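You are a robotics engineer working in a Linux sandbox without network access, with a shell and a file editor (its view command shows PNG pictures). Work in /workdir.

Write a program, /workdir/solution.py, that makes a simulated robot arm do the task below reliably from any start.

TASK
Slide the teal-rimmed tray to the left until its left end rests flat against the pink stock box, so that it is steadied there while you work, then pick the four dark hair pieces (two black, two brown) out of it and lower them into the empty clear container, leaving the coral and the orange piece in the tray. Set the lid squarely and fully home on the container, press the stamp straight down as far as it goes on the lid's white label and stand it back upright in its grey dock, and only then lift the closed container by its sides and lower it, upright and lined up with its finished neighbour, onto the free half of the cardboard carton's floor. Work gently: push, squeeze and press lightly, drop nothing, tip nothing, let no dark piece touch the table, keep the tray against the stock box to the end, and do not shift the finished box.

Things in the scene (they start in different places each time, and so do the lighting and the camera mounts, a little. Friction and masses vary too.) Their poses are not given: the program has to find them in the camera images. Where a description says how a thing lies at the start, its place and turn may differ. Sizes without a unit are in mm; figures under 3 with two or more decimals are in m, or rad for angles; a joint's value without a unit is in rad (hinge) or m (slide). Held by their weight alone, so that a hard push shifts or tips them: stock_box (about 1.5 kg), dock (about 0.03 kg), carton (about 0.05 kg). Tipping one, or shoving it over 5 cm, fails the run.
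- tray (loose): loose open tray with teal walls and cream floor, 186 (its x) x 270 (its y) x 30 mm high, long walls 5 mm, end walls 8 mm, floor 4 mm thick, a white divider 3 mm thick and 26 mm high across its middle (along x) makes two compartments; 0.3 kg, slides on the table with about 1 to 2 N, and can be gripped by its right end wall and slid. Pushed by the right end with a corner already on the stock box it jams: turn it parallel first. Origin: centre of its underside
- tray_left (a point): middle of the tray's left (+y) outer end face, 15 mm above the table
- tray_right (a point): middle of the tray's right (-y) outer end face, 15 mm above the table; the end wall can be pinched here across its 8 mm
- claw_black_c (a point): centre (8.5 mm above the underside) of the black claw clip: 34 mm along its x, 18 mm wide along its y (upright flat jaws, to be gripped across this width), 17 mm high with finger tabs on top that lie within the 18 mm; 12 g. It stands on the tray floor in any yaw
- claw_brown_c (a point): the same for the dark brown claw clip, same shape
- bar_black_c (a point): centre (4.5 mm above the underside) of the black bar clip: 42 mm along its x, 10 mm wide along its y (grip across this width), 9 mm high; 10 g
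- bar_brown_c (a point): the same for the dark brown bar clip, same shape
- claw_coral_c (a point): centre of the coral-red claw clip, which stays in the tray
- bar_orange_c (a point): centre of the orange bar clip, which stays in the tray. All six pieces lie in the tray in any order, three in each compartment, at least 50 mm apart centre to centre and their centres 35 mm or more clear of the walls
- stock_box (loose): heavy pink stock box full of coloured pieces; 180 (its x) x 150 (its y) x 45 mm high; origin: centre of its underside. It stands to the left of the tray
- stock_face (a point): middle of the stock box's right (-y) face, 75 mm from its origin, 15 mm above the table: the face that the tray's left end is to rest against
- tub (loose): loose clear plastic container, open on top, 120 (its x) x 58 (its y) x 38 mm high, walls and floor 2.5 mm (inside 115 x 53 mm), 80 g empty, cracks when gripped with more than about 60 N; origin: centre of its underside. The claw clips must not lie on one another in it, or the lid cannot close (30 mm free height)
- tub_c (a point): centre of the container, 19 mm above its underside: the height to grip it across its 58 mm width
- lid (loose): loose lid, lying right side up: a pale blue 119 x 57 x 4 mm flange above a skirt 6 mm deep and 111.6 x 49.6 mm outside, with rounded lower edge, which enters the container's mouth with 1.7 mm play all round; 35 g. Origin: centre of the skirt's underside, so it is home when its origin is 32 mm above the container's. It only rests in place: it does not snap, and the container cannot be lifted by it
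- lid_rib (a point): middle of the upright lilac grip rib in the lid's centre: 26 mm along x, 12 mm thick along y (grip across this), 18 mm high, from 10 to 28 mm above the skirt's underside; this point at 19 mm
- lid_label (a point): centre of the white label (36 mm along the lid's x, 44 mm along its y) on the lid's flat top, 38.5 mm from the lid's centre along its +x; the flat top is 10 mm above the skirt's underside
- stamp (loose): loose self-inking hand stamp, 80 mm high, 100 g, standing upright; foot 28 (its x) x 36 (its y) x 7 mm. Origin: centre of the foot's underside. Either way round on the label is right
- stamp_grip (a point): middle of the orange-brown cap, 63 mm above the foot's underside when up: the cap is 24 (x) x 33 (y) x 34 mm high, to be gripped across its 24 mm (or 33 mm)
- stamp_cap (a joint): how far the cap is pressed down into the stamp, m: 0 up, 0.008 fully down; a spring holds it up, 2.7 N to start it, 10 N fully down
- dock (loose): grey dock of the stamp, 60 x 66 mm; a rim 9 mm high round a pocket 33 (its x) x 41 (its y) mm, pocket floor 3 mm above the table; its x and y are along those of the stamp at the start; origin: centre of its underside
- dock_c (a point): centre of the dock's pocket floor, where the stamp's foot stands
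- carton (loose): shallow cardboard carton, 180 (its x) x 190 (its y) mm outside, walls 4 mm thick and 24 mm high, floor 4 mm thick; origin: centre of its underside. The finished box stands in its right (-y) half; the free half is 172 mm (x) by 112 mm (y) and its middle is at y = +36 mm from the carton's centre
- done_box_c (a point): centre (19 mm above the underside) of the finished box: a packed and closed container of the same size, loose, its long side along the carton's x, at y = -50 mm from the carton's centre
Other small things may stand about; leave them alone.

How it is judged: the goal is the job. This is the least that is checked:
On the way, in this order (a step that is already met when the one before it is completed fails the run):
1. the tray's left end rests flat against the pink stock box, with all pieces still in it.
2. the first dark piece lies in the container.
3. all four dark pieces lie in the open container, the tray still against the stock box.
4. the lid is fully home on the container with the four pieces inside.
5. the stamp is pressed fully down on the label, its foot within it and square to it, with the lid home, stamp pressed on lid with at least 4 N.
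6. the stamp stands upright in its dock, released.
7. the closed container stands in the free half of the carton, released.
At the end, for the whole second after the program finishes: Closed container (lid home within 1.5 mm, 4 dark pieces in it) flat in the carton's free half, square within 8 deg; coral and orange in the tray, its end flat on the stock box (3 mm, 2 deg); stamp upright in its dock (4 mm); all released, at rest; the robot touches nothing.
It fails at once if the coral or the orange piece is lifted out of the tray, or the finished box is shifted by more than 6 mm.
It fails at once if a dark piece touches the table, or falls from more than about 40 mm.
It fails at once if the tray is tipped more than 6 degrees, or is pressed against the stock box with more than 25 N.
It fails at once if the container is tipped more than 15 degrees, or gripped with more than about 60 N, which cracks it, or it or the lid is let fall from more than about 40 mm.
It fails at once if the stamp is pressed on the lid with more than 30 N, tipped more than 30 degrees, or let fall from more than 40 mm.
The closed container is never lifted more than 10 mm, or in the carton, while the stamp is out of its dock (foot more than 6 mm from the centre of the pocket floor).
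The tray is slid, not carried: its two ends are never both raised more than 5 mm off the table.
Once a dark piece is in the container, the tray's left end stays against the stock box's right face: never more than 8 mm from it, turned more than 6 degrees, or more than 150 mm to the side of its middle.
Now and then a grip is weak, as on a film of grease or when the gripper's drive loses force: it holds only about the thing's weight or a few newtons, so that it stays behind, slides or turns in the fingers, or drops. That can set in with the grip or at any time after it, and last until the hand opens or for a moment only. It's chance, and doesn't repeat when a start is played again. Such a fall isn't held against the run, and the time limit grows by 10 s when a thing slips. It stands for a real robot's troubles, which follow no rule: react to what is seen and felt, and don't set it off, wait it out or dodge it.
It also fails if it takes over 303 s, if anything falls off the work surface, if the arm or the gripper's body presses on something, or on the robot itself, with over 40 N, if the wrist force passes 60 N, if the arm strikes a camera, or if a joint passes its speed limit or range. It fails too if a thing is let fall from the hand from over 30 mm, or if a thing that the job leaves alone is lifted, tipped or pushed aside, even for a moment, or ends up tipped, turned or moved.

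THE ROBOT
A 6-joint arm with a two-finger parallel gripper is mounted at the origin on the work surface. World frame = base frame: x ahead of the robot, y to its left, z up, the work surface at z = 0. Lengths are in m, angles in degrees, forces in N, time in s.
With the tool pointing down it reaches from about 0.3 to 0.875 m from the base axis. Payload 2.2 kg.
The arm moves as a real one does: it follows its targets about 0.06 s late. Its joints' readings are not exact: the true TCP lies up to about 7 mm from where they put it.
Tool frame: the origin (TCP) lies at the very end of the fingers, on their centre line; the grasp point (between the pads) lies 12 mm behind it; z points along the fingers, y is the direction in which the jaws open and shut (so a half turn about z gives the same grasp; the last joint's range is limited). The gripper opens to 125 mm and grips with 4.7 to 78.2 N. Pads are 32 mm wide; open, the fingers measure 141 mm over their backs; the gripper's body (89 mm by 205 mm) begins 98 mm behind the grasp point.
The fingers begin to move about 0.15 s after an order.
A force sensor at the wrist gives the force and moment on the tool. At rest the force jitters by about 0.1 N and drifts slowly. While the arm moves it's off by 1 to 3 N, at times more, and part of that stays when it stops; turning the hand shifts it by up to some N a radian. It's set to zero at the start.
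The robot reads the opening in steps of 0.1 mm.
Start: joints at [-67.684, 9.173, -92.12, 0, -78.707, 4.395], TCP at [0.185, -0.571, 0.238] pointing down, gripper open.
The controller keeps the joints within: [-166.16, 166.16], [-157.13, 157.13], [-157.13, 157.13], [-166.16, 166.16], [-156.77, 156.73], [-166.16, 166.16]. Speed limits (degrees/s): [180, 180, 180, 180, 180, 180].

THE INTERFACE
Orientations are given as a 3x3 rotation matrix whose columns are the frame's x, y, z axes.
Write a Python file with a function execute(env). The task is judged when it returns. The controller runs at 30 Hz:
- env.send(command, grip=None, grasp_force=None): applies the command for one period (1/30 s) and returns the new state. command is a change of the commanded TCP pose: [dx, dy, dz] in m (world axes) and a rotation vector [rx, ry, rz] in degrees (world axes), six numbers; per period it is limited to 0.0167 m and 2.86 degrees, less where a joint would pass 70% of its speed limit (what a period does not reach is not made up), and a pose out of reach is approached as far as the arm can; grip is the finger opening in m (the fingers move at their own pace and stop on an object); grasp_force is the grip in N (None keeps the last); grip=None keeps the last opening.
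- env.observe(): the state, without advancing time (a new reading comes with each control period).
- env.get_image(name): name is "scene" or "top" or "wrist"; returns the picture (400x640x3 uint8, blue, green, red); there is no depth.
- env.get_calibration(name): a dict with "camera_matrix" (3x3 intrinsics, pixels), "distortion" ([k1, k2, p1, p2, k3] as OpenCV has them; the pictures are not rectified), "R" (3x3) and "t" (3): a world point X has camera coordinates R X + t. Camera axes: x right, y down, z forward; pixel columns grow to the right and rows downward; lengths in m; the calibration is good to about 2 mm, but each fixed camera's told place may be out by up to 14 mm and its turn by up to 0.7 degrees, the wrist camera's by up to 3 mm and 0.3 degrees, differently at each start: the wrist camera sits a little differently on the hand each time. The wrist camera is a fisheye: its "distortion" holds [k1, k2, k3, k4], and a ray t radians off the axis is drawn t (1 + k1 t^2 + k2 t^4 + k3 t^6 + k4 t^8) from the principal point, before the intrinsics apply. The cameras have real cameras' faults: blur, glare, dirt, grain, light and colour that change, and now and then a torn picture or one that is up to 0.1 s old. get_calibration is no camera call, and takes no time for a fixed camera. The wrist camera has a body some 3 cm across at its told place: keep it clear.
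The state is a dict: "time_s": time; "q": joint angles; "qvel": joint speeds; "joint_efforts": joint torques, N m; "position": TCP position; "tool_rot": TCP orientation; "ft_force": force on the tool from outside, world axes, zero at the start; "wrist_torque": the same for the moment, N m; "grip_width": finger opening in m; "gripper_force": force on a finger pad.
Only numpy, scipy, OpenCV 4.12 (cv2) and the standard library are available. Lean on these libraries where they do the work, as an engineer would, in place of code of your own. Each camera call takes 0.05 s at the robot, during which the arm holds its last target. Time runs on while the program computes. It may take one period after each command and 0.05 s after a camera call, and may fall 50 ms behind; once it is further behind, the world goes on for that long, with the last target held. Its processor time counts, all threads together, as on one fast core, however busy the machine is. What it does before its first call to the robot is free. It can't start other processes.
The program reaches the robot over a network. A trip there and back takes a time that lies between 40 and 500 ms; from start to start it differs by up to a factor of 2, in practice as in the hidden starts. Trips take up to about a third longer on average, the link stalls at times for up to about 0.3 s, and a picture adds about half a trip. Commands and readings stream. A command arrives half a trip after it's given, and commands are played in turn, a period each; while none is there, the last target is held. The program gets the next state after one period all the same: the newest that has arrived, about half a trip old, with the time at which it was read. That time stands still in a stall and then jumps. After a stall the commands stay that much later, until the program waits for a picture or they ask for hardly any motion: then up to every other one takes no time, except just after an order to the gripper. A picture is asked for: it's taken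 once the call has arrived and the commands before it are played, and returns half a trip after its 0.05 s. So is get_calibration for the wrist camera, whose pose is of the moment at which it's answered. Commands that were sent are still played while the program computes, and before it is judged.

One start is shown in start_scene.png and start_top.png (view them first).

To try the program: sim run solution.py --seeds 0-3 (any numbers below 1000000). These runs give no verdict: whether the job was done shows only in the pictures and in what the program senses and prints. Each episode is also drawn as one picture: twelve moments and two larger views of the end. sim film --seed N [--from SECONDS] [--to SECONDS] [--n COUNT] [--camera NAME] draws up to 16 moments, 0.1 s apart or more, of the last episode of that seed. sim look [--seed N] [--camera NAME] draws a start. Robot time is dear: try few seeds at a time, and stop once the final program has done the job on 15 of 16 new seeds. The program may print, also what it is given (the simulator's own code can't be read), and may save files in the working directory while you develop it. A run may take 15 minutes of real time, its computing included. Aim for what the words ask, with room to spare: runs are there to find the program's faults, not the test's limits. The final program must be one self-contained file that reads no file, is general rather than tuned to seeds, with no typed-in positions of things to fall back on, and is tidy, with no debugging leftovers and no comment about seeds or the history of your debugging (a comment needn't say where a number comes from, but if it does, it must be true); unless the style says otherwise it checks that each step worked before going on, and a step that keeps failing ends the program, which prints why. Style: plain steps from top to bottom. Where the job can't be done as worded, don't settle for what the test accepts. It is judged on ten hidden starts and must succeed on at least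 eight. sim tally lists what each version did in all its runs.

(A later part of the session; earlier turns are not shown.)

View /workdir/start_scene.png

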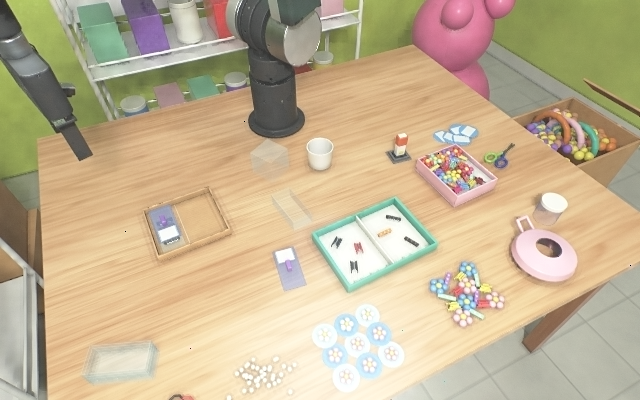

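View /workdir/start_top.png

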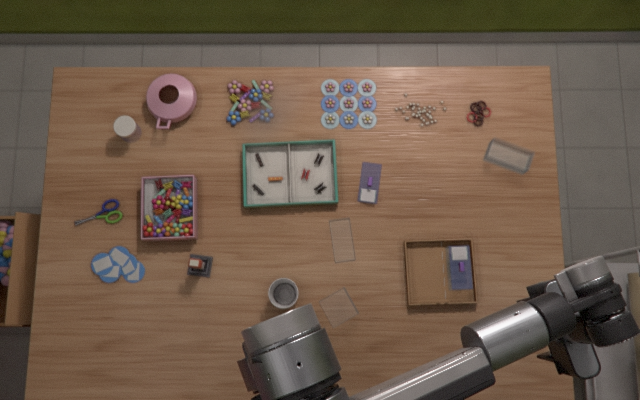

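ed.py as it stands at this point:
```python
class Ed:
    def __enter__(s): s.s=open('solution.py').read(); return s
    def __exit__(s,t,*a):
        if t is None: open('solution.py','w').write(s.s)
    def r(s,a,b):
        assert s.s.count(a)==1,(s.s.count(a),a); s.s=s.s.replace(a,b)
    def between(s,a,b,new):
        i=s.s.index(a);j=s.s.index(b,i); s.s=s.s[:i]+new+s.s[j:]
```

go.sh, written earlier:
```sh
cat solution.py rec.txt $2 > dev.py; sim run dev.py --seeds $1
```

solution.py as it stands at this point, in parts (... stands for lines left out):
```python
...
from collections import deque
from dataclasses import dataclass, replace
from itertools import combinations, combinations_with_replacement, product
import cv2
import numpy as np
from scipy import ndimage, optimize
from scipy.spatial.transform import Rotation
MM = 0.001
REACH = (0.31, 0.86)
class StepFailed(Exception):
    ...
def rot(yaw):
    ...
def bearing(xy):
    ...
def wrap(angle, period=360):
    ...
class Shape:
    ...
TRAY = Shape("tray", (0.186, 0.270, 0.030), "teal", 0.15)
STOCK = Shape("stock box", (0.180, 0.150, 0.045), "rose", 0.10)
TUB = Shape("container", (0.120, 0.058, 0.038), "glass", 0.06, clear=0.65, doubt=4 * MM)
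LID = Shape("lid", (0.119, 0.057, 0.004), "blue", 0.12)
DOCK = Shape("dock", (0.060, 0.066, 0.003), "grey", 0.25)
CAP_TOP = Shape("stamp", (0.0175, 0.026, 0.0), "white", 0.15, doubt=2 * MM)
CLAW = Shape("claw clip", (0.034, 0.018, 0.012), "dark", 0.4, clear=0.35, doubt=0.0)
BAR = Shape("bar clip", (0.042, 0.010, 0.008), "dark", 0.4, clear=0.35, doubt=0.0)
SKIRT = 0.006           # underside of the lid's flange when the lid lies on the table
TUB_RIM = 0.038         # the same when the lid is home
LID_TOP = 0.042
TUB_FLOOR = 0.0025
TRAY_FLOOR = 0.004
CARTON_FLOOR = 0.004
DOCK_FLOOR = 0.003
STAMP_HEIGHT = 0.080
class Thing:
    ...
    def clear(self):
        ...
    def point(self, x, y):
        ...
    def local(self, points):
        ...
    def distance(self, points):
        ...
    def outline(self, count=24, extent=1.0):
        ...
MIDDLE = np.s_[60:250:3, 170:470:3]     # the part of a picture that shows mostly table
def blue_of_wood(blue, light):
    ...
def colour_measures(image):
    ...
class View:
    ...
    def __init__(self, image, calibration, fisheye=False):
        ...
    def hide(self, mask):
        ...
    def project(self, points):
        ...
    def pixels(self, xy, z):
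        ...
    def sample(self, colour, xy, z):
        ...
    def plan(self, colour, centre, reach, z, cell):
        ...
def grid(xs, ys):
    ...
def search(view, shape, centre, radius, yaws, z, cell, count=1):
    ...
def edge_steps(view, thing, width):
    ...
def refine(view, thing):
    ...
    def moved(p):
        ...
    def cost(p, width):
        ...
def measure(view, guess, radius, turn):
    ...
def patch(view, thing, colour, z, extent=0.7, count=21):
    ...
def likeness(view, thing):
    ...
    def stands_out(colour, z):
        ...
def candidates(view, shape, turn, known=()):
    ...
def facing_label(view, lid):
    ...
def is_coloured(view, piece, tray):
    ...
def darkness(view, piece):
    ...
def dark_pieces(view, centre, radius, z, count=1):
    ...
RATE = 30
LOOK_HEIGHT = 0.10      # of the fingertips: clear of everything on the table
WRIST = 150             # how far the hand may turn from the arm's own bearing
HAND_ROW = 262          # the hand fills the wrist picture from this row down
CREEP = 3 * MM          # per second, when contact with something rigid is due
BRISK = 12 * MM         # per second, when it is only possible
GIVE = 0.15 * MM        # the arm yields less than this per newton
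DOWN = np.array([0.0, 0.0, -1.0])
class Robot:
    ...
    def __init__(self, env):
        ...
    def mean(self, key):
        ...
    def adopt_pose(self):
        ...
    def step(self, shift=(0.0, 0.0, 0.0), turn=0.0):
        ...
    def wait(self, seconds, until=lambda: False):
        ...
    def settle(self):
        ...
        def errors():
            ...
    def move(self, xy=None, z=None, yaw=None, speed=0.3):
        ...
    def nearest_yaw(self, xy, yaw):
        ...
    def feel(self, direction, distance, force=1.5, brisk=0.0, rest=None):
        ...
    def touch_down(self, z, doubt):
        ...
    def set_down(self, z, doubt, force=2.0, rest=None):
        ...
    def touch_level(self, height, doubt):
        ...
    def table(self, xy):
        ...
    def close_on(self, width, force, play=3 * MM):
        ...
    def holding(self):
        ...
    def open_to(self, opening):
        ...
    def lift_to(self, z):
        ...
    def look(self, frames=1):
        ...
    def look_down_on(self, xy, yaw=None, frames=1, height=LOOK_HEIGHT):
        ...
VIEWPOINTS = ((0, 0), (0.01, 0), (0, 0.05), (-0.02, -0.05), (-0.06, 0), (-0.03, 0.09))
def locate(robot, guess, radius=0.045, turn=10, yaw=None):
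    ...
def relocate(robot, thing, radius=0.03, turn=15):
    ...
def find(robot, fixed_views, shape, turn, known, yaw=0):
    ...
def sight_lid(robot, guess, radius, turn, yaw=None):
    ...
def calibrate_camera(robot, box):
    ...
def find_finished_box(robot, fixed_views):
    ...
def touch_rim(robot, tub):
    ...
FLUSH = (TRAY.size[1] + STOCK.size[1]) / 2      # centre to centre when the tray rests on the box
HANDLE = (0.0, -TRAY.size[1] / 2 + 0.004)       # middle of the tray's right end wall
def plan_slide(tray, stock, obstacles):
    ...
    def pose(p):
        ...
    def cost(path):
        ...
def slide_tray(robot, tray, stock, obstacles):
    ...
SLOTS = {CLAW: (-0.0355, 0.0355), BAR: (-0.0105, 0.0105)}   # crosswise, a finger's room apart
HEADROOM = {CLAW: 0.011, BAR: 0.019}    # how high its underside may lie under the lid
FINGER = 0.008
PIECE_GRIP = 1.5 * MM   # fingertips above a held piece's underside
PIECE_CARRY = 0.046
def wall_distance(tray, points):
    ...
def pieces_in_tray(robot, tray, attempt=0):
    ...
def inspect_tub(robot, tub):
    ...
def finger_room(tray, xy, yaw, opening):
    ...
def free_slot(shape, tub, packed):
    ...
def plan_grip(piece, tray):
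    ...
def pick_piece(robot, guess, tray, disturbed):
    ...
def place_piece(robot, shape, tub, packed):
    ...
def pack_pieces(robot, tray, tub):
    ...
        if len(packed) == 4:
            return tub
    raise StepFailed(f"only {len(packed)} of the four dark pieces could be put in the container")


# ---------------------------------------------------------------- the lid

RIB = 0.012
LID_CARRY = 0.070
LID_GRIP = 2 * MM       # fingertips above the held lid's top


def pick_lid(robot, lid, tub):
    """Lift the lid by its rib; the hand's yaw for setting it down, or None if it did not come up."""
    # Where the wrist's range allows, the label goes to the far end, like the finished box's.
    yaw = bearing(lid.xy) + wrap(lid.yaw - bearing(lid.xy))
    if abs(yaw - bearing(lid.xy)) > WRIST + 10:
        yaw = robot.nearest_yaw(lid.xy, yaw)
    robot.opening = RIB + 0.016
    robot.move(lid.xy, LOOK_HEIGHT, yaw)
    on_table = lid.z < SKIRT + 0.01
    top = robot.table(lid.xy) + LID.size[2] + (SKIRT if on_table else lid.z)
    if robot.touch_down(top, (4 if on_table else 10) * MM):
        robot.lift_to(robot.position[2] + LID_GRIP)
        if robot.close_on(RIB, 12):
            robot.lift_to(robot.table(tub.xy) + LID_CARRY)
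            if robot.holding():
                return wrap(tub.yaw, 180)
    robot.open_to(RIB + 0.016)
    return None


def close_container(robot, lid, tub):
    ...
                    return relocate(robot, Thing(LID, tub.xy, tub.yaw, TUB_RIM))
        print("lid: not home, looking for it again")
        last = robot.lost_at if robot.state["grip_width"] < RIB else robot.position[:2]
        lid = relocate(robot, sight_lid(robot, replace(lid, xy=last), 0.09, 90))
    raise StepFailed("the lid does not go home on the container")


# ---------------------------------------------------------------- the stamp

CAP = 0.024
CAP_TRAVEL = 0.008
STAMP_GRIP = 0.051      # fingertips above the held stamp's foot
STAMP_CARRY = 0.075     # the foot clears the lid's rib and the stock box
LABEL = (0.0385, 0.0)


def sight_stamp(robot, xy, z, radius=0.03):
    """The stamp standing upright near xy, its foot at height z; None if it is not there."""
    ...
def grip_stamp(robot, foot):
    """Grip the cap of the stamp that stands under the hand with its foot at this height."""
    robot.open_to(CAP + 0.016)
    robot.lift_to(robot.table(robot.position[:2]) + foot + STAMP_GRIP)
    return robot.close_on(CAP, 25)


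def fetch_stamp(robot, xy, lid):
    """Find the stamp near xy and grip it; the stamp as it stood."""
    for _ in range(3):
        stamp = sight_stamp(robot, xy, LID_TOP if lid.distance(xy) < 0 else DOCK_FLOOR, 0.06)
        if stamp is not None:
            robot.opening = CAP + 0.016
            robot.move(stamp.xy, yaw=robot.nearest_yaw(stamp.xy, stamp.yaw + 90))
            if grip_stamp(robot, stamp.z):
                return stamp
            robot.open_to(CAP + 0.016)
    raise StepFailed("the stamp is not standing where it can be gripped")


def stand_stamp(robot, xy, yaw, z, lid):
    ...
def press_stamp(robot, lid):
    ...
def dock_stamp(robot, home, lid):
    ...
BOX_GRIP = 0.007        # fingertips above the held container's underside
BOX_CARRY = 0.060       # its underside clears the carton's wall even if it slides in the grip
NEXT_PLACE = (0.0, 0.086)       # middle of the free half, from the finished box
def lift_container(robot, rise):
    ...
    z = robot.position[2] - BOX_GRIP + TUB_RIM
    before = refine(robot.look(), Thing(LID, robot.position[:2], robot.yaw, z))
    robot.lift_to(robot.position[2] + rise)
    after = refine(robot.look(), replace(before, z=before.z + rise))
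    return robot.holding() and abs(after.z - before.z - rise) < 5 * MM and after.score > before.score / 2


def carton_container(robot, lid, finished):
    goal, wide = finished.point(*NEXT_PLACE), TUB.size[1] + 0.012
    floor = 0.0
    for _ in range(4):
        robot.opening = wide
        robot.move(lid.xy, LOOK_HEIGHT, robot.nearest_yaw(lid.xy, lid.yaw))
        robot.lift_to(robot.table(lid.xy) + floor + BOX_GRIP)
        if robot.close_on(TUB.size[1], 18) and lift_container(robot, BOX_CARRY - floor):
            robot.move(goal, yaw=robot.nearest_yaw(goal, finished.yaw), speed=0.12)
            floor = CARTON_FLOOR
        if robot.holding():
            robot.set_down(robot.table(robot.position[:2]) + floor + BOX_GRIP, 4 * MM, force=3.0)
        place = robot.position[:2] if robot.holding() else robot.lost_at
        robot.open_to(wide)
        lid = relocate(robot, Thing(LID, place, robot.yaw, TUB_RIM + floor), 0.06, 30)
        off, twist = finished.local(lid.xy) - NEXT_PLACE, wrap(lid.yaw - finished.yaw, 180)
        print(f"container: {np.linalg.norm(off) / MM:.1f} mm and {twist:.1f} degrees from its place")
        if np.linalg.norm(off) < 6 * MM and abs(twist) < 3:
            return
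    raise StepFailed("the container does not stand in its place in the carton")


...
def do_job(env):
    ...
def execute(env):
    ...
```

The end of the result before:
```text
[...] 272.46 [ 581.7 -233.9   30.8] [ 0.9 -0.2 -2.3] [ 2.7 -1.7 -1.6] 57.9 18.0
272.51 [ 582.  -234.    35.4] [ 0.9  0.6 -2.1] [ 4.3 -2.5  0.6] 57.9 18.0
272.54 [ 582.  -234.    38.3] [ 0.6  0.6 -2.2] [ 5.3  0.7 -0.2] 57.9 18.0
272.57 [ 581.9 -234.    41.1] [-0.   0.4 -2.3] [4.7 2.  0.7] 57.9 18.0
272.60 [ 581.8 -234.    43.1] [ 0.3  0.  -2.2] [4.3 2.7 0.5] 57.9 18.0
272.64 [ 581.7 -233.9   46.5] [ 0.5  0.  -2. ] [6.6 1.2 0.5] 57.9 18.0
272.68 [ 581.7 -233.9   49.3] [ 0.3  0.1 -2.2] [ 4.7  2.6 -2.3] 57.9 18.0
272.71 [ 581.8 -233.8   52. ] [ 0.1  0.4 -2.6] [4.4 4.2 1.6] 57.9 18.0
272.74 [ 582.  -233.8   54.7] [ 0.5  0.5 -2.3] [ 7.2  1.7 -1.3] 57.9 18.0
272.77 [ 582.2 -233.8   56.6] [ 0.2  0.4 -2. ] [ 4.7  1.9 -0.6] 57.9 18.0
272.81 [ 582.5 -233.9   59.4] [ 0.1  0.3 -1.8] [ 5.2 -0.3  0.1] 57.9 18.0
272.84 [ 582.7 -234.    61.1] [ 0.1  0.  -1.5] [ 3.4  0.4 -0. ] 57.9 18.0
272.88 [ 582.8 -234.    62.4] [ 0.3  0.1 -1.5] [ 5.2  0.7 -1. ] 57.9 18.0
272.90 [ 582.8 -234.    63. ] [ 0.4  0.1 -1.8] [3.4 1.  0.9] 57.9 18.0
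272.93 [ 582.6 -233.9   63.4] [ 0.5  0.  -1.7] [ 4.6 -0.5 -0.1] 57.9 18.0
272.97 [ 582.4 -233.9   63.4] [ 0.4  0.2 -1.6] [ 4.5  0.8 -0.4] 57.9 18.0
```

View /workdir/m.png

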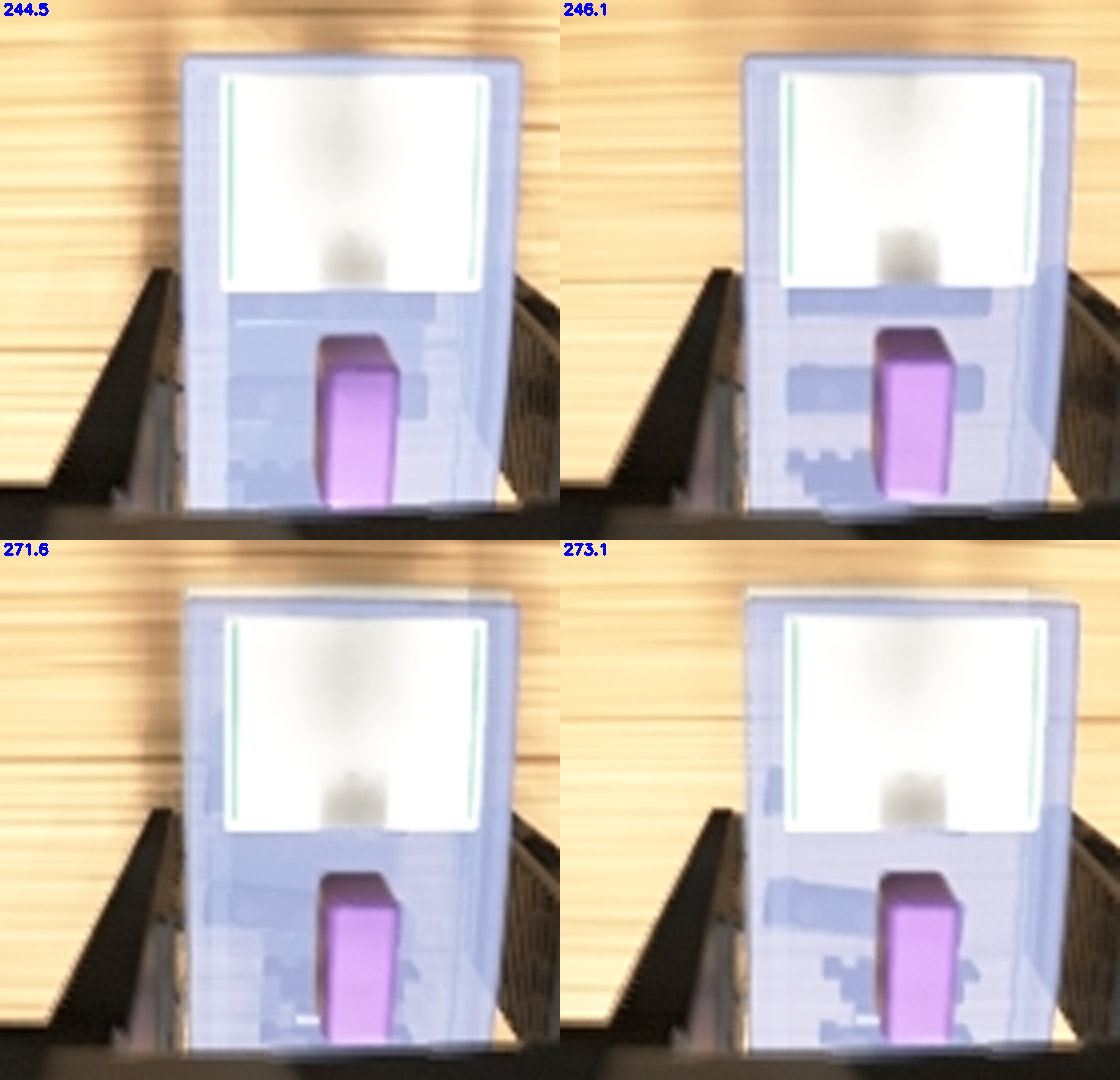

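```bash
cd /workdir; python3 - <<'E'
from ed import *
with Ed() as e:
    e.between("def pick_lid","# ---------------------------------------------------------------- the stamp",'''def pick_lid(robot, lid):
    """Lift the lid by its rib; whether it came up."""
    # Where the wrist's range allows, the label goes to the far end, like the finished box's.
    yaw = bearing(lid.xy) + wrap(lid.yaw - bearing(lid.xy))
    if abs(yaw - bearing(lid.xy)) > WRIST + 10:
        yaw = robot.nearest_yaw(lid.xy, yaw)
    robot.opening = RIB_OPENING
    robot.move(lid.xy, LOOK_HEIGHT, yaw)
    z, doubt = (SKIRT, 4 * MM) if lid.z < SKIRT + 2 * MM else (lid.z, 12 * MM)
    if robot.touch_down(robot.table(lid.xy) + z + LID.size[2], doubt):
        robot.lift_to(robot.position[2] + LID_GRIP)
        if robot.close_on(RIB, 12):
            robot.lift_to(robot.table(lid.xy) + LID_CARRY)
            if robot.holding():
                return True
    robot.open_to(RIB_OPENING)
    return False


def press_lid(robot, top, tolerance):
    """Press the lid with the open fingers, either side of its rib; whether it is down at top."""
    felt = robot.feel(DOWN, 0.018, force=3.0)
    proud = robot.position[2] - top
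    print(f"lid: its top is {proud / MM:.1f} mm above home")
    return felt and abs(proud) < tolerance


def close_container(robot, lid, tub, floor=0.0):
    """Set the lid home on the container, which stands at height floor; the lid as it then lies."""
    for _ in range(4):
        last_seen = lid.xy
        if pick_lid(robot, lid):
            if tub.distance(lid.xy) < 0.03:
                # The lid was on or against the container, and may have moved it.
                tub = locate(robot, tub, 0.03, 15, robot.nearest_yaw(tub.xy, tub.yaw + 90)) or tub
            top = robot.table(tub.xy) + floor + LID_TOP
            robot.move(tub.xy, top - LID_TOP + LID_CARRY, wrap(tub.yaw, 180), speed=0.15)
            if robot.holding():
                robot.set_down(top + LID_GRIP, SKIRT + 1 * MM, force=3.0)
                robot.open_to(RIB_OPENING)
                if press_lid(robot, top, 1.2 * MM):
                    return relocate(robot, Thing(LID, tub.xy, tub.yaw, floor + TUB_RIM))
                last_seen = tub.xy
            else:
                last_seen = robot.lost_at
        print("lid: not home, looking for it again")
        lid = relocate(robot, sight_lid(robot, replace(lid, xy=last_seen), 0.09, 90))
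    raise StepFailed("the lid does not go home on the container")


''')
    e.r("RIB = 0.012\n","RIB = 0.012\nRIB_OPENING = RIB + 0.016\n")
    e.s=e.s.replace("CAP + 0.016","CAP_OPENING");e.r("CAP = 0.024\n","CAP = 0.024\nCAP_OPENING = CAP + 0.016\n")
    e.between("def carton_container","        off, twist = finished",'''def recover_container(robot, lid, goal):
    """Find a dropped container and see that its lid is home; the lid, and the height it stands at."""
    lid = relocate(robot, sight_lid(robot, replace(lid, xy=robot.lost_at), 0.12, 45))
    floor = CARTON_FLOOR if np.linalg.norm(lid.xy - goal) < 0.045 else 0.0
    top = robot.table(lid.xy) + floor + LID_TOP
    robot.opening = RIB_OPENING
    robot.move(lid.xy, yaw=robot.nearest_yaw(lid.xy, lid.yaw))
    robot.lift_to(top + 0.012 + max(lid.z - floor - TUB_RIM, 0))
    if not press_lid(robot, top, 1.2 * MM):
        robot.lift_to(LOOK_HEIGHT)
        lid = close_container(robot, lid, Thing(TUB, lid.xy, lid.yaw, floor), floor)
    robot.lift_to(LOOK_HEIGHT)
    return lid, floor


def carton_container(robot, lid, finished):
    goal, wide = finished.point(*NEXT_PLACE), TUB.size[1] + 0.012
    floor = 0.0
    for _ in range(4):
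        robot.opening = wide
        robot.move(lid.xy, LOOK_HEIGHT, robot.nearest_yaw(lid.xy, lid.yaw))
        robot.lift_to(robot.table(lid.xy) + floor + BOX_GRIP)
        if robot.close_on(TUB.size[1], 18) and lift_container(robot, BOX_CARRY - floor):
            robot.move(goal, yaw=robot.nearest_yaw(goal, finished.yaw), speed=0.12)
            floor = CARTON_FLOOR
        if robot.holding():
            robot.set_down(robot.table(robot.position[:2]) + floor + BOX_GRIP, 4 * MM, force=3.0)
        dropped = not robot.holding()
        robot.open_to(wide)
        if dropped:
            print("container: it slipped out of the fingers")
            lid, floor = recover_container(robot, lid, goal)
        else:
            lid = relocate(robot, Thing(LID, robot.position[:2], robot.yaw, floor + TUB_RIM))
''')
    e.s=e.s.replace("press_lid(robot, top, 1.2 * MM)","press_lid(robot, top)").replace("press_lid(robot, top, tolerance)","press_lid(robot, top)").replace("< tolerance","< 1.2 * MM")
E
(cat inj.txt; echo "PLAN=[('carton_container','h',.005)]")>i2.txt; sh go.sh 4 i2.txt; cat solution.py | sed -n '/-- the robot$/,/-- the lid$/p'
```

```text
seed 4: ran (277.74 s, 4.24 s of it while the program computed)
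  peaks (forces smoothed over 0.04 s; joint_speed as a share of its limit): {'wrist_N': 13.65, 'joint_speed': 0.63}
  printed:
      47.7 tray: -1.0 mm from the stock box, turned 0.2 degrees
      67.9 pieces: 1 in the container, 1 seen there
      85.7 pieces: 2 in the container, 2 seen there
     105.7 pieces: 3 in the container, 3 seen there
     125.0 pieces: 4 in the container, 4 seen there
     149.0 lid: its top is -0.1 mm above home
     171.9 stamp: pressed 8.1 mm with 13.9 N
     183.7 stamp: stands 0.2 mm from where it stood
     190.5 INJECT carton_container h 0.005
     193.2 container: it slipped out of the fingers
     201.4 lid: its top is 10.6 mm above home
     224.8 lid: its top is 5.9 mm above home
     224.8 lid: not home, looking for it again
     254.9 lid: its top is 0.0 mm above home
     258.4 container: 217.6 mm and 4.3 degrees from its place
     275.8 container: 1.0 mm and 0.2 degrees from its place
     275.8 Done.
    KEY 86670 cam [  66.4  -20.4 -204.7] touch [[609.2, -231.7, -4.1], [474.2, 96.7, -3.3], [473.4, 237.6, -3.5], [561.5, 109.1, -3.7]]
seed 4 drawn, picture: /workdir/pics/film_22_4.png
1 run
# ---------------------------------------------------------------- the robot

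RATE = 30
LOOK_HEIGHT = 0.10      # of the fingertips: clear of everything on the table
WRIST = 150             # how far the hand may turn from the arm's own bearing
HAND_ROW = 262          # the hand fills the wrist picture from this row down
CREEP = 3 * MM          # per second, when contact with something rigid is due
BRISK = 12 * MM         # per second, when it is only possible
GIVE = 0.15 * MM        # the arm yields less than this per newton
DOWN = np.array([0.0, 0.0, -1.0])


class Robot:
    """The arm with its tool pointing down. position and yaw are the commanded ones."""

    def __init__(self, env):
        self.env = env
        self.lens = env.get_calibration("wrist")
        self.state = env.observe()
        self.recent = deque([self.state], maxlen=6)
        self.opening, self.squeeze = 0.125, 10.0
        self.held_width = self.lost_at = None
        self.touches = []
        tool, camera = np.array(self.state["tool_rot"]), np.array(self.lens["R"]).T
        self.camera_turn = tool.T @ camera
        self.camera_place = tool.T @ (-camera @ self.lens["t"] - self.state["position"])
        # Before its first move the arm rests off its target, so the target is read after one.
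        self.adopt_pose()
        self.move(z=self.position[2] + 0.01)
        self.wait(1.0)
        self.adopt_pose()

    def mean(self, key):
        return np.mean([state[key] for state in self.recent], axis=0)

    def adopt_pose(self):
        self.position = self.mean("position")
        ahead = bearing(self.position)
        self.yaw = ahead + wrap(bearing(self.mean("tool_rot")[:, 0]) - ahead)

    def step(self, shift=(0.0, 0.0, 0.0), turn=0.0):
        self.state = self.env.send([*shift, 0.0, 0.0, turn], self.opening, self.squeeze)
        self.position = self.position + shift
        self.yaw += turn
        if self.state["time_s"] > self.recent[-1]["time_s"]:
            self.recent.append(self.state)
        if self.held_width and self.state["grip_width"] < self.held_width - 4 * MM:
            self.held_width, self.lost_at = None, np.array(self.recent[0]["position"][:2])

    def wait(self, seconds, until=lambda: False):
        for _ in range(int(seconds * RATE)):
            self.step()
            if until():
                return True
        return False

    def settle(self):
        """Wait until the readings show the arm at rest at its target."""
        def errors():
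            return [np.linalg.norm(state["position"] - self.position) for state in self.recent]
        if not self.wait(1.3, lambda: max(errors()) < 0.8 * MM) and min(errors()) > 2 * MM:
            self.adopt_pose()

    def move(self, xy=None, z=None, yaw=None, speed=0.3):
        """A straight, smooth move at a mean speed; what is not given stays as it is."""
        goal = np.append(self.position[:2] if xy is None else xy, self.position[2] if z is None else z)
        shift, turn = goal - self.position, 0.0 if yaw is None else yaw - self.yaw
        length, swing = np.linalg.norm(shift), bearing(goal) - bearing(self.position)
        if length < 0.05 * MM and abs(turn) < 0.05:
            return
        seconds = max(0.4, 2.6 * np.sqrt(length), length / speed, abs(turn) / 52, abs(turn - swing) / 65)
        ramp = np.minimum(np.linspace(0, 1, int(seconds * RATE) + 2), 0.36) / 0.36
        pace = np.sin(np.minimum(ramp, ramp[::-1]) * np.pi / 2)[1:-1] ** 2
        for share in pace / pace.sum():
            self.step(shift * share, turn * share)

    def nearest_yaw(self, xy, yaw):
        """Of the two hand yaws that give this grip, the nearer one that the wrist can reach."""
        options = wrap(yaw, 180) + np.array([-180, 0, 180])
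        options = options[np.abs(options - bearing(xy)) < WRIST]
        return options[np.argmin(np.abs(options - self.yaw))]

    def feel(self, direction, distance, force=1.5, brisk=0.0, rest=None):
        """Creep along until something pushes back; False if nothing does within distance.

        brisk is the first part of the way, where no contact is due. rest is the force reading when
        nothing pushes. The target never runs far ahead of the reported place, which bounds the
        force on a rigid thing however late the readings come.
        """
        if rest is None:
            self.settle()
            rest = self.mean("ft_force")
        start = self.position
        for tick in range(int(RATE * (1.5 + 2 * distance / CREEP))):
            gone, sent = (self.state["position"] - start) @ direction, (self.position - start) @ direction
            if min((rest - self.recent[i]["ft_force"]) @ direction for i in (-1, -2)) > force:
                self.step(direction * (gone - sent))
                return True
            if gone > distance:
                break
            speed = np.clip(CREEP + 4 * (brisk - sent), CREEP, BRISK)
            lead = 0.4 * (BRISK if gone < brisk else CREEP) + 0.5 * MM + force * GIVE
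            self.step(direction * np.clip(gone + lead - sent, 0, speed / RATE * min(1, (tick + 1) / 5)))
        return False

    def touch_down(self, z, doubt):
        """Lower through free air, then creep, to a contact within doubt of fingertip height z."""
        self.lift_to(min(z + doubt, self.position[2]))
        return self.feel(DOWN, self.position[2] - z + doubt + 2 * MM)

    def set_down(self, z, doubt, force=2.0, rest=None):
        """Like touch_down, but feeling for obstacles all the way."""
        way = self.position[2] - z
        return self.feel(DOWN, way + 0.014, force, way - doubt, rest)

    def touch_level(self, height, doubt):
        """Touch a surface of known height to learn where the table is; False if it is not there."""
        touched = self.touch_down(self.table(self.position[:2]) + height, doubt)
        if touched:
            self.touches.append(self.position - (0, 0, height))
        return touched

    def table(self, xy):
        """The height that the arm reports for the table at xy, from the touches made nearby."""
        if not self.touches:
            return 0.0
        touches = np.array(self.touches)
        weights = (np.linalg.norm(touches[:, :2] - xy, axis=1) + 0.02) ** -3
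        return np.average(touches[:, 2], weights=weights)

    def close_on(self, width, force, play=3 * MM):
        """Close gently on a thing of about this width; whether one is firmly held."""
        self.squeeze = force
        shut = max(width - play - 6 * MM, 0.0)
        while self.opening > shut:
            self.opening = max(self.opening - 1.5 * MM, shut)
            self.step()
        self.wait(0.2)
        firm = self.wait(1.2, lambda: self.state["gripper_force"] > 0.5 * force
                         and np.ptp([state["grip_width"] for state in self.recent]) < 0.25 * MM)
        self.lost_at = self.position[:2]
        found = self.state["grip_width"]
        self.held_width = found if firm and abs(found - width) < play else None
        return self.holding()

    def holding(self):
        self.settle()
        return self.held_width is not None

    def open_to(self, opening):
        self.held_width = None
        for self.opening in np.linspace(self.state["grip_width"], opening, 6):
            self.step()
        self.wait(1.2, lambda: abs(self.state["grip_width"] - opening) < 0.6 * MM)

    def lift_to(self, z):
        """Straight up or down, so softly that the arm does not sway into things beside it."""
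        self.move(z=z, speed=max(np.sqrt(abs(z - self.position[2])) / 4.3, MM))

    def look(self, frames=1):
        """A wrist picture with the hand masked out."""
        self.settle()
        image = np.median([self.env.get_image("wrist") for _ in range(frames)], axis=0)
        tool, tip = Rotation.from_matrix(self.mean("tool_rot")).as_matrix(), self.mean("position")
        R = (tool @ self.camera_turn).T
        view = View(image, dict(self.lens, R=R, t=-R @ (tip + tool @ self.camera_place)), True)
        hidden = np.zeros(image.shape[:2], np.uint8)
        hidden[HAND_ROW:] = 1
        for side in (1, -1):
            across = side * (self.state["grip_width"] / 2 + np.array([-0.002, 0.013]))
            finger = np.array(list(product((-0.019, 0.019), across, (0.002, -0.1))))
            pixels = view.project(tip + finger @ tool.T).astype(np.int32)
            cv2.fillConvexPoly(hidden, cv2.convexHull(pixels), 1)
        view.hide(hidden > 0)
        return view

    def look_down_on(self, xy, yaw=None, frames=1, height=LOOK_HEIGHT):
        """A wrist picture with the camera straight above xy."""
        yaw = np.clip(self.yaw if yaw is None else yaw, bearing(xy) - WRIST, bearing(xy) + WRIST)
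        tip = xy - rot(yaw) @ (self.camera_place[:2] * (1, -1))
        tip *= np.clip(np.linalg.norm(tip), REACH[0] + 0.02, REACH[1]) / np.linalg.norm(tip)
        if self.position[2] < LOOK_HEIGHT:
            self.lift_to(LOOK_HEIGHT)
        self.move(tip, height, yaw)
        return self.look(frames)


# ---------------------------------------------------------------- finding things

VIEWPOINTS = ((0, 0), (0.01, 0), (0, 0.05), (-0.02, -0.05), (-0.06, 0), (-0.03, 0.09))


def locate(robot, guess, radius=0.045, turn=10, yaw=None):
    """Measure a thing with the wrist camera until two clear views agree, or four faint ones.

    None if they never do. The viewpoint shifts to get away from glare and dirt on the lens.
    """
    fits = []
    period = 360 if guess.shape is LID else 180
    for tried, offset in enumerate(VIEWPOINTS):
        if tried == 4 and not fits:
            break
        eye = guess.xy + rot(robot.yaw if yaw is None else yaw) @ offset
        view = robot.look_down_on(eye, yaw, frames=2 if guess.shape is TUB else 1)
        fit = measure(view, guess, radius, turn)
        if fit.score < 0.75 * fit.shape.clear:
            continue
        fits.append(facing_label(view, fit) if guess.shape is LID else fit)
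        if fit.clear:
            guess = replace(guess, xy=fit.xy)
        for pool, needed, spread in (([f for f in fits if f.clear], 2, 1.5 * MM), (fits, 4, 3 * MM)):
            for one in pool:
                group = [f for f in pool if np.linalg.norm(f.xy - one.xy) < spread
                         and abs(wrap(f.yaw - one.yaw, period)) < 2]
                if len(group) >= needed:
                    twist = np.mean([wrap(f.yaw - one.yaw, period) for f in group])
                    return replace(one, xy=np.median([f.xy for f in group], axis=0), yaw=one.yaw + twist)
    return None


def relocate(robot, thing, radius=0.03, turn=15):
    found = locate(robot, thing, radius, turn)
    if found is None:
        raise StepFailed(f"the {thing.shape.name} cannot be seen where it should be")
    return found


def find(robot, fixed_views, shape, turn, known, yaw=0):
    """Try the fixed cameras' best candidates in turn until the wrist camera confirms one."""
    guesses = {}
    for rank, view in product(range(3), fixed_views):
        if rank == 0:
            guesses[view] = candidates(view, shape, turn, known)
        for guess in guesses[view][rank:rank + 1]:
            found = locate(robot, guess, yaw=yaw)
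            if found and all(other.distance(found.xy) > 0.02 for other in known):
                return found
    raise StepFailed(f"the {shape.name} was not found")


def sight_lid(robot, guess, radius, turn, yaw=None):
    """One look for a lid whose height is not known."""
    view = robot.look_down_on(guess.xy, yaw)
    fits = [measure(view, replace(guess, z=z), radius, turn) for z in (SKIRT, 0.022, TUB_RIM)]
    return max(fits, key=lambda fit: fit.score)


def calibrate_camera(robot, box):
    """Correct the camera's place on the hand, so that a thing stays put when the hand turns."""
    rows, places, heights = [], [], []
    for yaw in bearing(box.xy) + np.array([-45, 35, 115, 75, -5, -85]):
        fit = measure(robot.look_down_on(box.xy, yaw), box, 0.02, 4)
        if fit.clear:
            rows.append(np.hstack([np.eye(2), rot(yaw) * (1, -1)]))
            places.append(fit.xy)
            heights.append(fit.z)
        for three in combinations(range(len(rows)), 3):
            A, b = np.vstack([rows[i] for i in three]), np.hstack([places[i] for i in three])
            solution = np.linalg.lstsq(A, b, rcond=None)[0]
            if np.abs(A @ solution - b).max() < 0.7 * MM:
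                robot.camera_place -= [*solution[2:], TUB_RIM - np.median(heights)]
                return replace(box, xy=solution[:2], yaw=wrap(box.yaw, 180), z=TUB_RIM)
    raise StepFailed("the wrist camera's views of the finished box do not agree")


def find_finished_box(robot, fixed_views):
    """Of the two lids, the finished box's is the one that lies high."""
    for view in fixed_views:
        lids = candidates(view, LID, 90)[:3]
        lids[:2] = sorted(lids[:2], key=lambda lid: np.linalg.norm(lid.xy - robot.position[:2]))
        for guess in lids:
            fit = sight_lid(robot, guess, 0.06, 10, bearing(guess.xy) - 45)
            if fit.clear and fit.z > (SKIRT + TUB_RIM) / 2:
                return fit
    raise StepFailed("the finished box was not found")


def touch_rim(robot, tub):
    """Touch the container's long walls from above, which gives the table's height there."""
    robot.opening = TUB.size[1] - 0.0105
    robot.move(tub.xy, TUB_RIM + 0.02, robot.nearest_yaw(tub.xy, tub.yaw))
    if not robot.touch_level(TUB_RIM, 9 * MM):
        raise StepFailed("the container's rim was not felt where it was seen")
    robot.lift_to(LOOK_HEIGHT)


# ---------------------------------------------------------------- the tray

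FLUSH = (TRAY.size[1] + STOCK.size[1]) / 2      # centre to centre when the tray rests on the box
HANDLE = (0.0, -TRAY.size[1] / 2 + 0.004)       # middle of the tray's right end wall


def plan_slide(tray, stock, obstacles):
    """Tray poses that lead to just short of the stock box, parallel to it, past the obstacles."""
    start = np.append(stock.local(tray.xy), tray.yaw - stock.yaw)
    end = -FLUSH - 5 * MM

    def pose(p):
        return replace(tray, xy=stock.point(*p[:2]), yaw=stock.yaw + p[2])

    def cost(path):
        total = 0.02 * abs(path[-1][0])
        for a, b in zip([start, *path], path):
            rim = np.array([pose(p).outline()[0] for p in np.linspace(a, b, 7)])
            total += sum(max(0, 0.02 - other.distance(rim).min()) ** 2 for other in obstacles) * 50
            total += max(0, 4 * MM - stock.distance(rim).min()) * 10 + 0.1 * MM
        return total

    paths = []
    for side in np.arange(-3, 4) * 0.015:
        last = (side, end, 0)
        paths.append([last])
        for first, second in combinations_with_replacement(np.linspace(start[1], end, 4)[:3], 2):
            paths.append([(side, second, 0), last])
            paths.append([(start[0], first, start[2]), (side, second, 0), last])
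    return [pose(p) for p in min(paths, key=cost)]


def slide_tray(robot, tray, stock, obstacles):
    for _ in range(4):
        path = plan_slide(tray, stock, obstacles)
        handle = tray.point(*HANDLE)
        robot.opening = 0.019
        robot.move(handle, 0.055, tray.yaw)
        robot.lift_to(robot.table(handle) + 0.015)
        felt = False
        if robot.close_on(0.008, 15):
            for pose in path:
                robot.move(pose.point(*HANDLE), yaw=pose.yaw, speed=0.06)
            felt = robot.feel(np.append(rot(stock.yaw)[:, 1], 0), 0.010, force=2.3)
        robot.open_to(0.019)

        view = robot.look_down_on(path[-1].xy)
        tray = measure(view, path[-1], 0.12, 15)
        gap = -stock.local(tray.point(0, TRAY.size[1] / 2))[1] - STOCK.size[1] / 2
        twist = tray.yaw - stock.yaw
        print(f"tray: {gap / MM:.1f} mm from the stock box, turned {twist:.1f} degrees")
        if (tray.clear and gap < (2.0 if felt else -1.0) * MM and abs(twist) < 1.0
                and abs(stock.local(tray.xy)[0]) < 0.06):
            return tray
        tray = relocate(robot, tray, 0.1)
    raise StepFailed("the tray does not come to rest flat against the stock box")


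# ---------------------------------------------------------------- the pieces

SLOTS = {CLAW: (-0.0355, 0.0355), BAR: (-0.0105, 0.0105)}   # crosswise, a finger's room apart
HEADROOM = {CLAW: 0.011, BAR: 0.019}    # how high its underside may lie under the lid
FINGER = 0.008
PIECE_GRIP = 1.5 * MM   # fingertips above a held piece's underside
PIECE_CARRY = 0.046


def wall_distance(tray, points):
    """The least distance from points in the tray to its walls and divider."""
    x, y = np.abs(tray.local(points)).T
    return np.min([0.088 - x, 0.127 - y, y - 0.0015])


def pieces_in_tray(robot, tray, attempt=0):
    """The dark pieces in the tray; each attempt looks from another place, past glare and dirt."""
    view = robot.look_down_on(tray.point(0, (0, 0.05, -0.05)[attempt % 3]),
                              robot.nearest_yaw(tray.xy, tray.yaw))
    floor = np.median(patch(view, tray, "green", TRAY_FLOOR))
    found = [piece for piece in dark_pieces(view, tray.xy, 0.15, TRAY_FLOOR, count=10)
             if tray.distance(piece.xy) < -0.009 and not is_coloured(view, piece, tray)
             and np.median(patch(view, piece, "green", 0.012)) < floor + 0.08]
    # A dark spot by a wall is more likely a shadow, so it counts for less.
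    found = [replace(piece, score=piece.score - 0.25 * (wall_distance(tray, piece.xy) < 0.02))
             for piece in found]
    return sorted((piece for piece in found if piece.clear), key=lambda piece: -piece.score)


def inspect_tub(robot, tub):
    """The container, measured anew if it has moved, and the pieces seen in it."""
    view = robot.look_down_on(tub.xy)
    seen = measure(view, tub, 0.03, 8)
    if seen.clear and np.abs(seen.outline()[0] - tub.outline()[0]).max() > 2 * MM:
        tub = locate(robot, seen, 0.02) or tub
    pieces = dark_pieces(view, tub.xy, 0.06, TUB_FLOOR, count=5)
    return tub, [piece for piece in pieces if tub.distance(piece.xy) < -0.004 and piece.score > 0.45]


def finger_room(tray, xy, yaw, opening):
    """The least distance from the open fingers to the tray's walls and divider."""
    across = opening / 2 + np.linspace(0, FINGER, 4)
    points = xy + grid(np.linspace(-0.016, 0.016, 12), np.append(across, -across)) @ rot(yaw).T
    return max(wall_distance(tray, points), tray.distance(points).min())


def free_slot(shape, tub, packed):
    """The place in the container where a piece and the fingers overlap least with the others."""
    half = shape.size[1] / 2
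    xs = np.arange(-0.0545 + half + FINGER, 0.0546 - half - FINGER, 0.5 * MM)
    cost = 0.1 * np.abs(xs[:, None] - SLOTS[shape]).min(axis=1)
    for other in packed:
        span = tub.local(other.outline()[0])[..., 0]
        for reach in (half, half + FINGER):
            cost += np.maximum(np.minimum(xs + reach, span.max()) - np.maximum(xs - reach, span.min()), 0)
    return Thing(shape, tub.point(xs[np.argmin(cost)], 0), tub.yaw + 90)


def plan_grip(piece, tray):
    """The hand's place, yaw and opening: across the piece if there is room, else end to end."""
    for turn, width in ((0, piece.shape.size[1]), (90, piece.shape.size[0])):
        yaw = piece.yaw + turn
        slides = (0, 3, -3) if turn == 0 else (0, 5, -5, 10, -10, 14, -14)
        for slide, play in product(slides, (0.012, 0.006)):
            xy = piece.xy + rot(yaw) @ (slide * MM, 0)
            if finger_room(tray, xy, yaw, width + play) > 2 * MM:
                return xy, yaw, width + play
    raise StepFailed("a dark piece lies where the fingers have no room to grip it")


def pick_piece(robot, guess, tray, disturbed):
    """Lift a dark piece; its shape by the width felt, or None if it did not come up.

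    Once the pieces are disturbed they may lie close together, and the fingers feel their way down.
    """
    for aside in (0, 0.05):
        view = robot.look_down_on(guess.point(0, aside), robot.nearest_yaw(guess.xy, guess.yaw))
        found = dark_pieces(view, guess.xy, 0.012, guess.z)
        if found and not (tray.distance(guess.xy) < 0 and is_coloured(view, found[0], tray)):
            break
    else:
        return None
    piece = found[0] if found[0].score > 0.7 * guess.score else guess
    xy, yaw, opening = plan_grip(piece, tray)
    robot.opening = opening
    robot.move(xy, yaw=robot.nearest_yaw(xy, yaw))
    if disturbed:
        robot.lift_to(robot.table(xy) + PIECE_CARRY)
        if robot.feel(DOWN, PIECE_CARRY - 0.011, force=2.0, brisk=PIECE_CARRY - 0.012):
            return None
    unknown = np.linalg.norm(np.array(robot.touches)[:, :2] - xy, axis=1).min()
    if unknown > (0.15 if piece.shape is CLAW else 0.06):
        robot.touch_level(piece.z, 1.2 * MM + 0.011 * unknown)
    robot.lift_to(robot.table(xy) + piece.z + PIECE_GRIP)
    if opening > CLAW.size[0]:
        # Gripped end to end, it is only drawn clear of the wall for the next attempt.
        robot.close_on(piece.shape.size[0], 6)
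        away = max((rot(yaw) @ (sign * 0.016, 0) for sign in (1, -1)),
                   key=lambda shift: finger_room(tray, xy + shift, yaw, opening))
        robot.move(xy + away, speed=0.03)
    elif robot.close_on((CLAW.size[1] + BAR.size[1]) / 2, 8, play=5.5 * MM):
        robot.lift_to(robot.table(xy) + PIECE_CARRY)
        if robot.holding():
            return min((CLAW, BAR), key=lambda shape: abs(shape.size[1] - robot.held_width))
    robot.open_to(opening)
    return None


def place_piece(robot, shape, tub, packed):
    """Lower the held piece into the container and let go; where it lies, or None if it was lost."""
    for attempt in range(3):
        slot, table = free_slot(shape, tub, packed), robot.table(tub.xy)
        robot.move(slot.xy, table + PIECE_CARRY, robot.nearest_yaw(slot.xy, slot.yaw), speed=0.2)
        if not robot.holding():
            return None
        floor = table + TUB_FLOOR + PIECE_GRIP
        robot.set_down(floor, 2 * MM)
        # At a second try it may rest on a neighbour, as long as the lid can still close over it.
        if not robot.held_width or robot.position[2] - floor < (HEADROOM[shape] if attempt else 5 * MM):
            robot.open_to(shape.size[1] + 3 * MM)
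            return slot
        print("pieces: one met something on its way down")
        tub, seen = inspect_tub(robot, tub)
        packed = seen if len(seen) >= len(packed) else packed
    raise StepFailed("a piece cannot be lowered to the container's floor")


def pack_pieces(robot, tray, tub):
    waiting, packed, disturbed = [], [], False
    for attempt in range(10):
        waiting = waiting or pieces_in_tray(robot, tray, attempt)[:4 - len(packed)]
        # The claw clips go in first, at the two ends, so that they cannot lie on anything.
        waiting.sort(key=lambda piece: (piece.shape is CLAW, piece.score))
        shape = pick_piece(robot, waiting.pop(), tray, disturbed) if waiting else None
        if shape is None:
            print("pieces: none came up")
            waiting, disturbed = [], True
            continue
        placed = place_piece(robot, shape, tub, packed)
        tub, seen = inspect_tub(robot, tub)
        if len(seen) > len(packed):
            packed = seen[:len(packed) + 1]
        elif placed:
            packed.append(placed)
        else:
            print("pieces: one slipped out on the way")
            view = robot.look_down_on(robot.lost_at)
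            waiting = [stray for stray in dark_pieces(view, robot.lost_at, 0.12, 0.0, count=6)
                       if stray.score > 0.55 and min(tray.distance(stray.xy), tub.distance(stray.xy)) > 0]
            waiting, disturbed = waiting[:1], True
        print(f"pieces: {len(packed)} in the container, {len(seen)} seen there")
        if len(packed) == 4:
            return tub
    raise StepFailed(f"only {len(packed)} of the four dark pieces could be put in the container")


# ---------------------------------------------------------------- the lid
```

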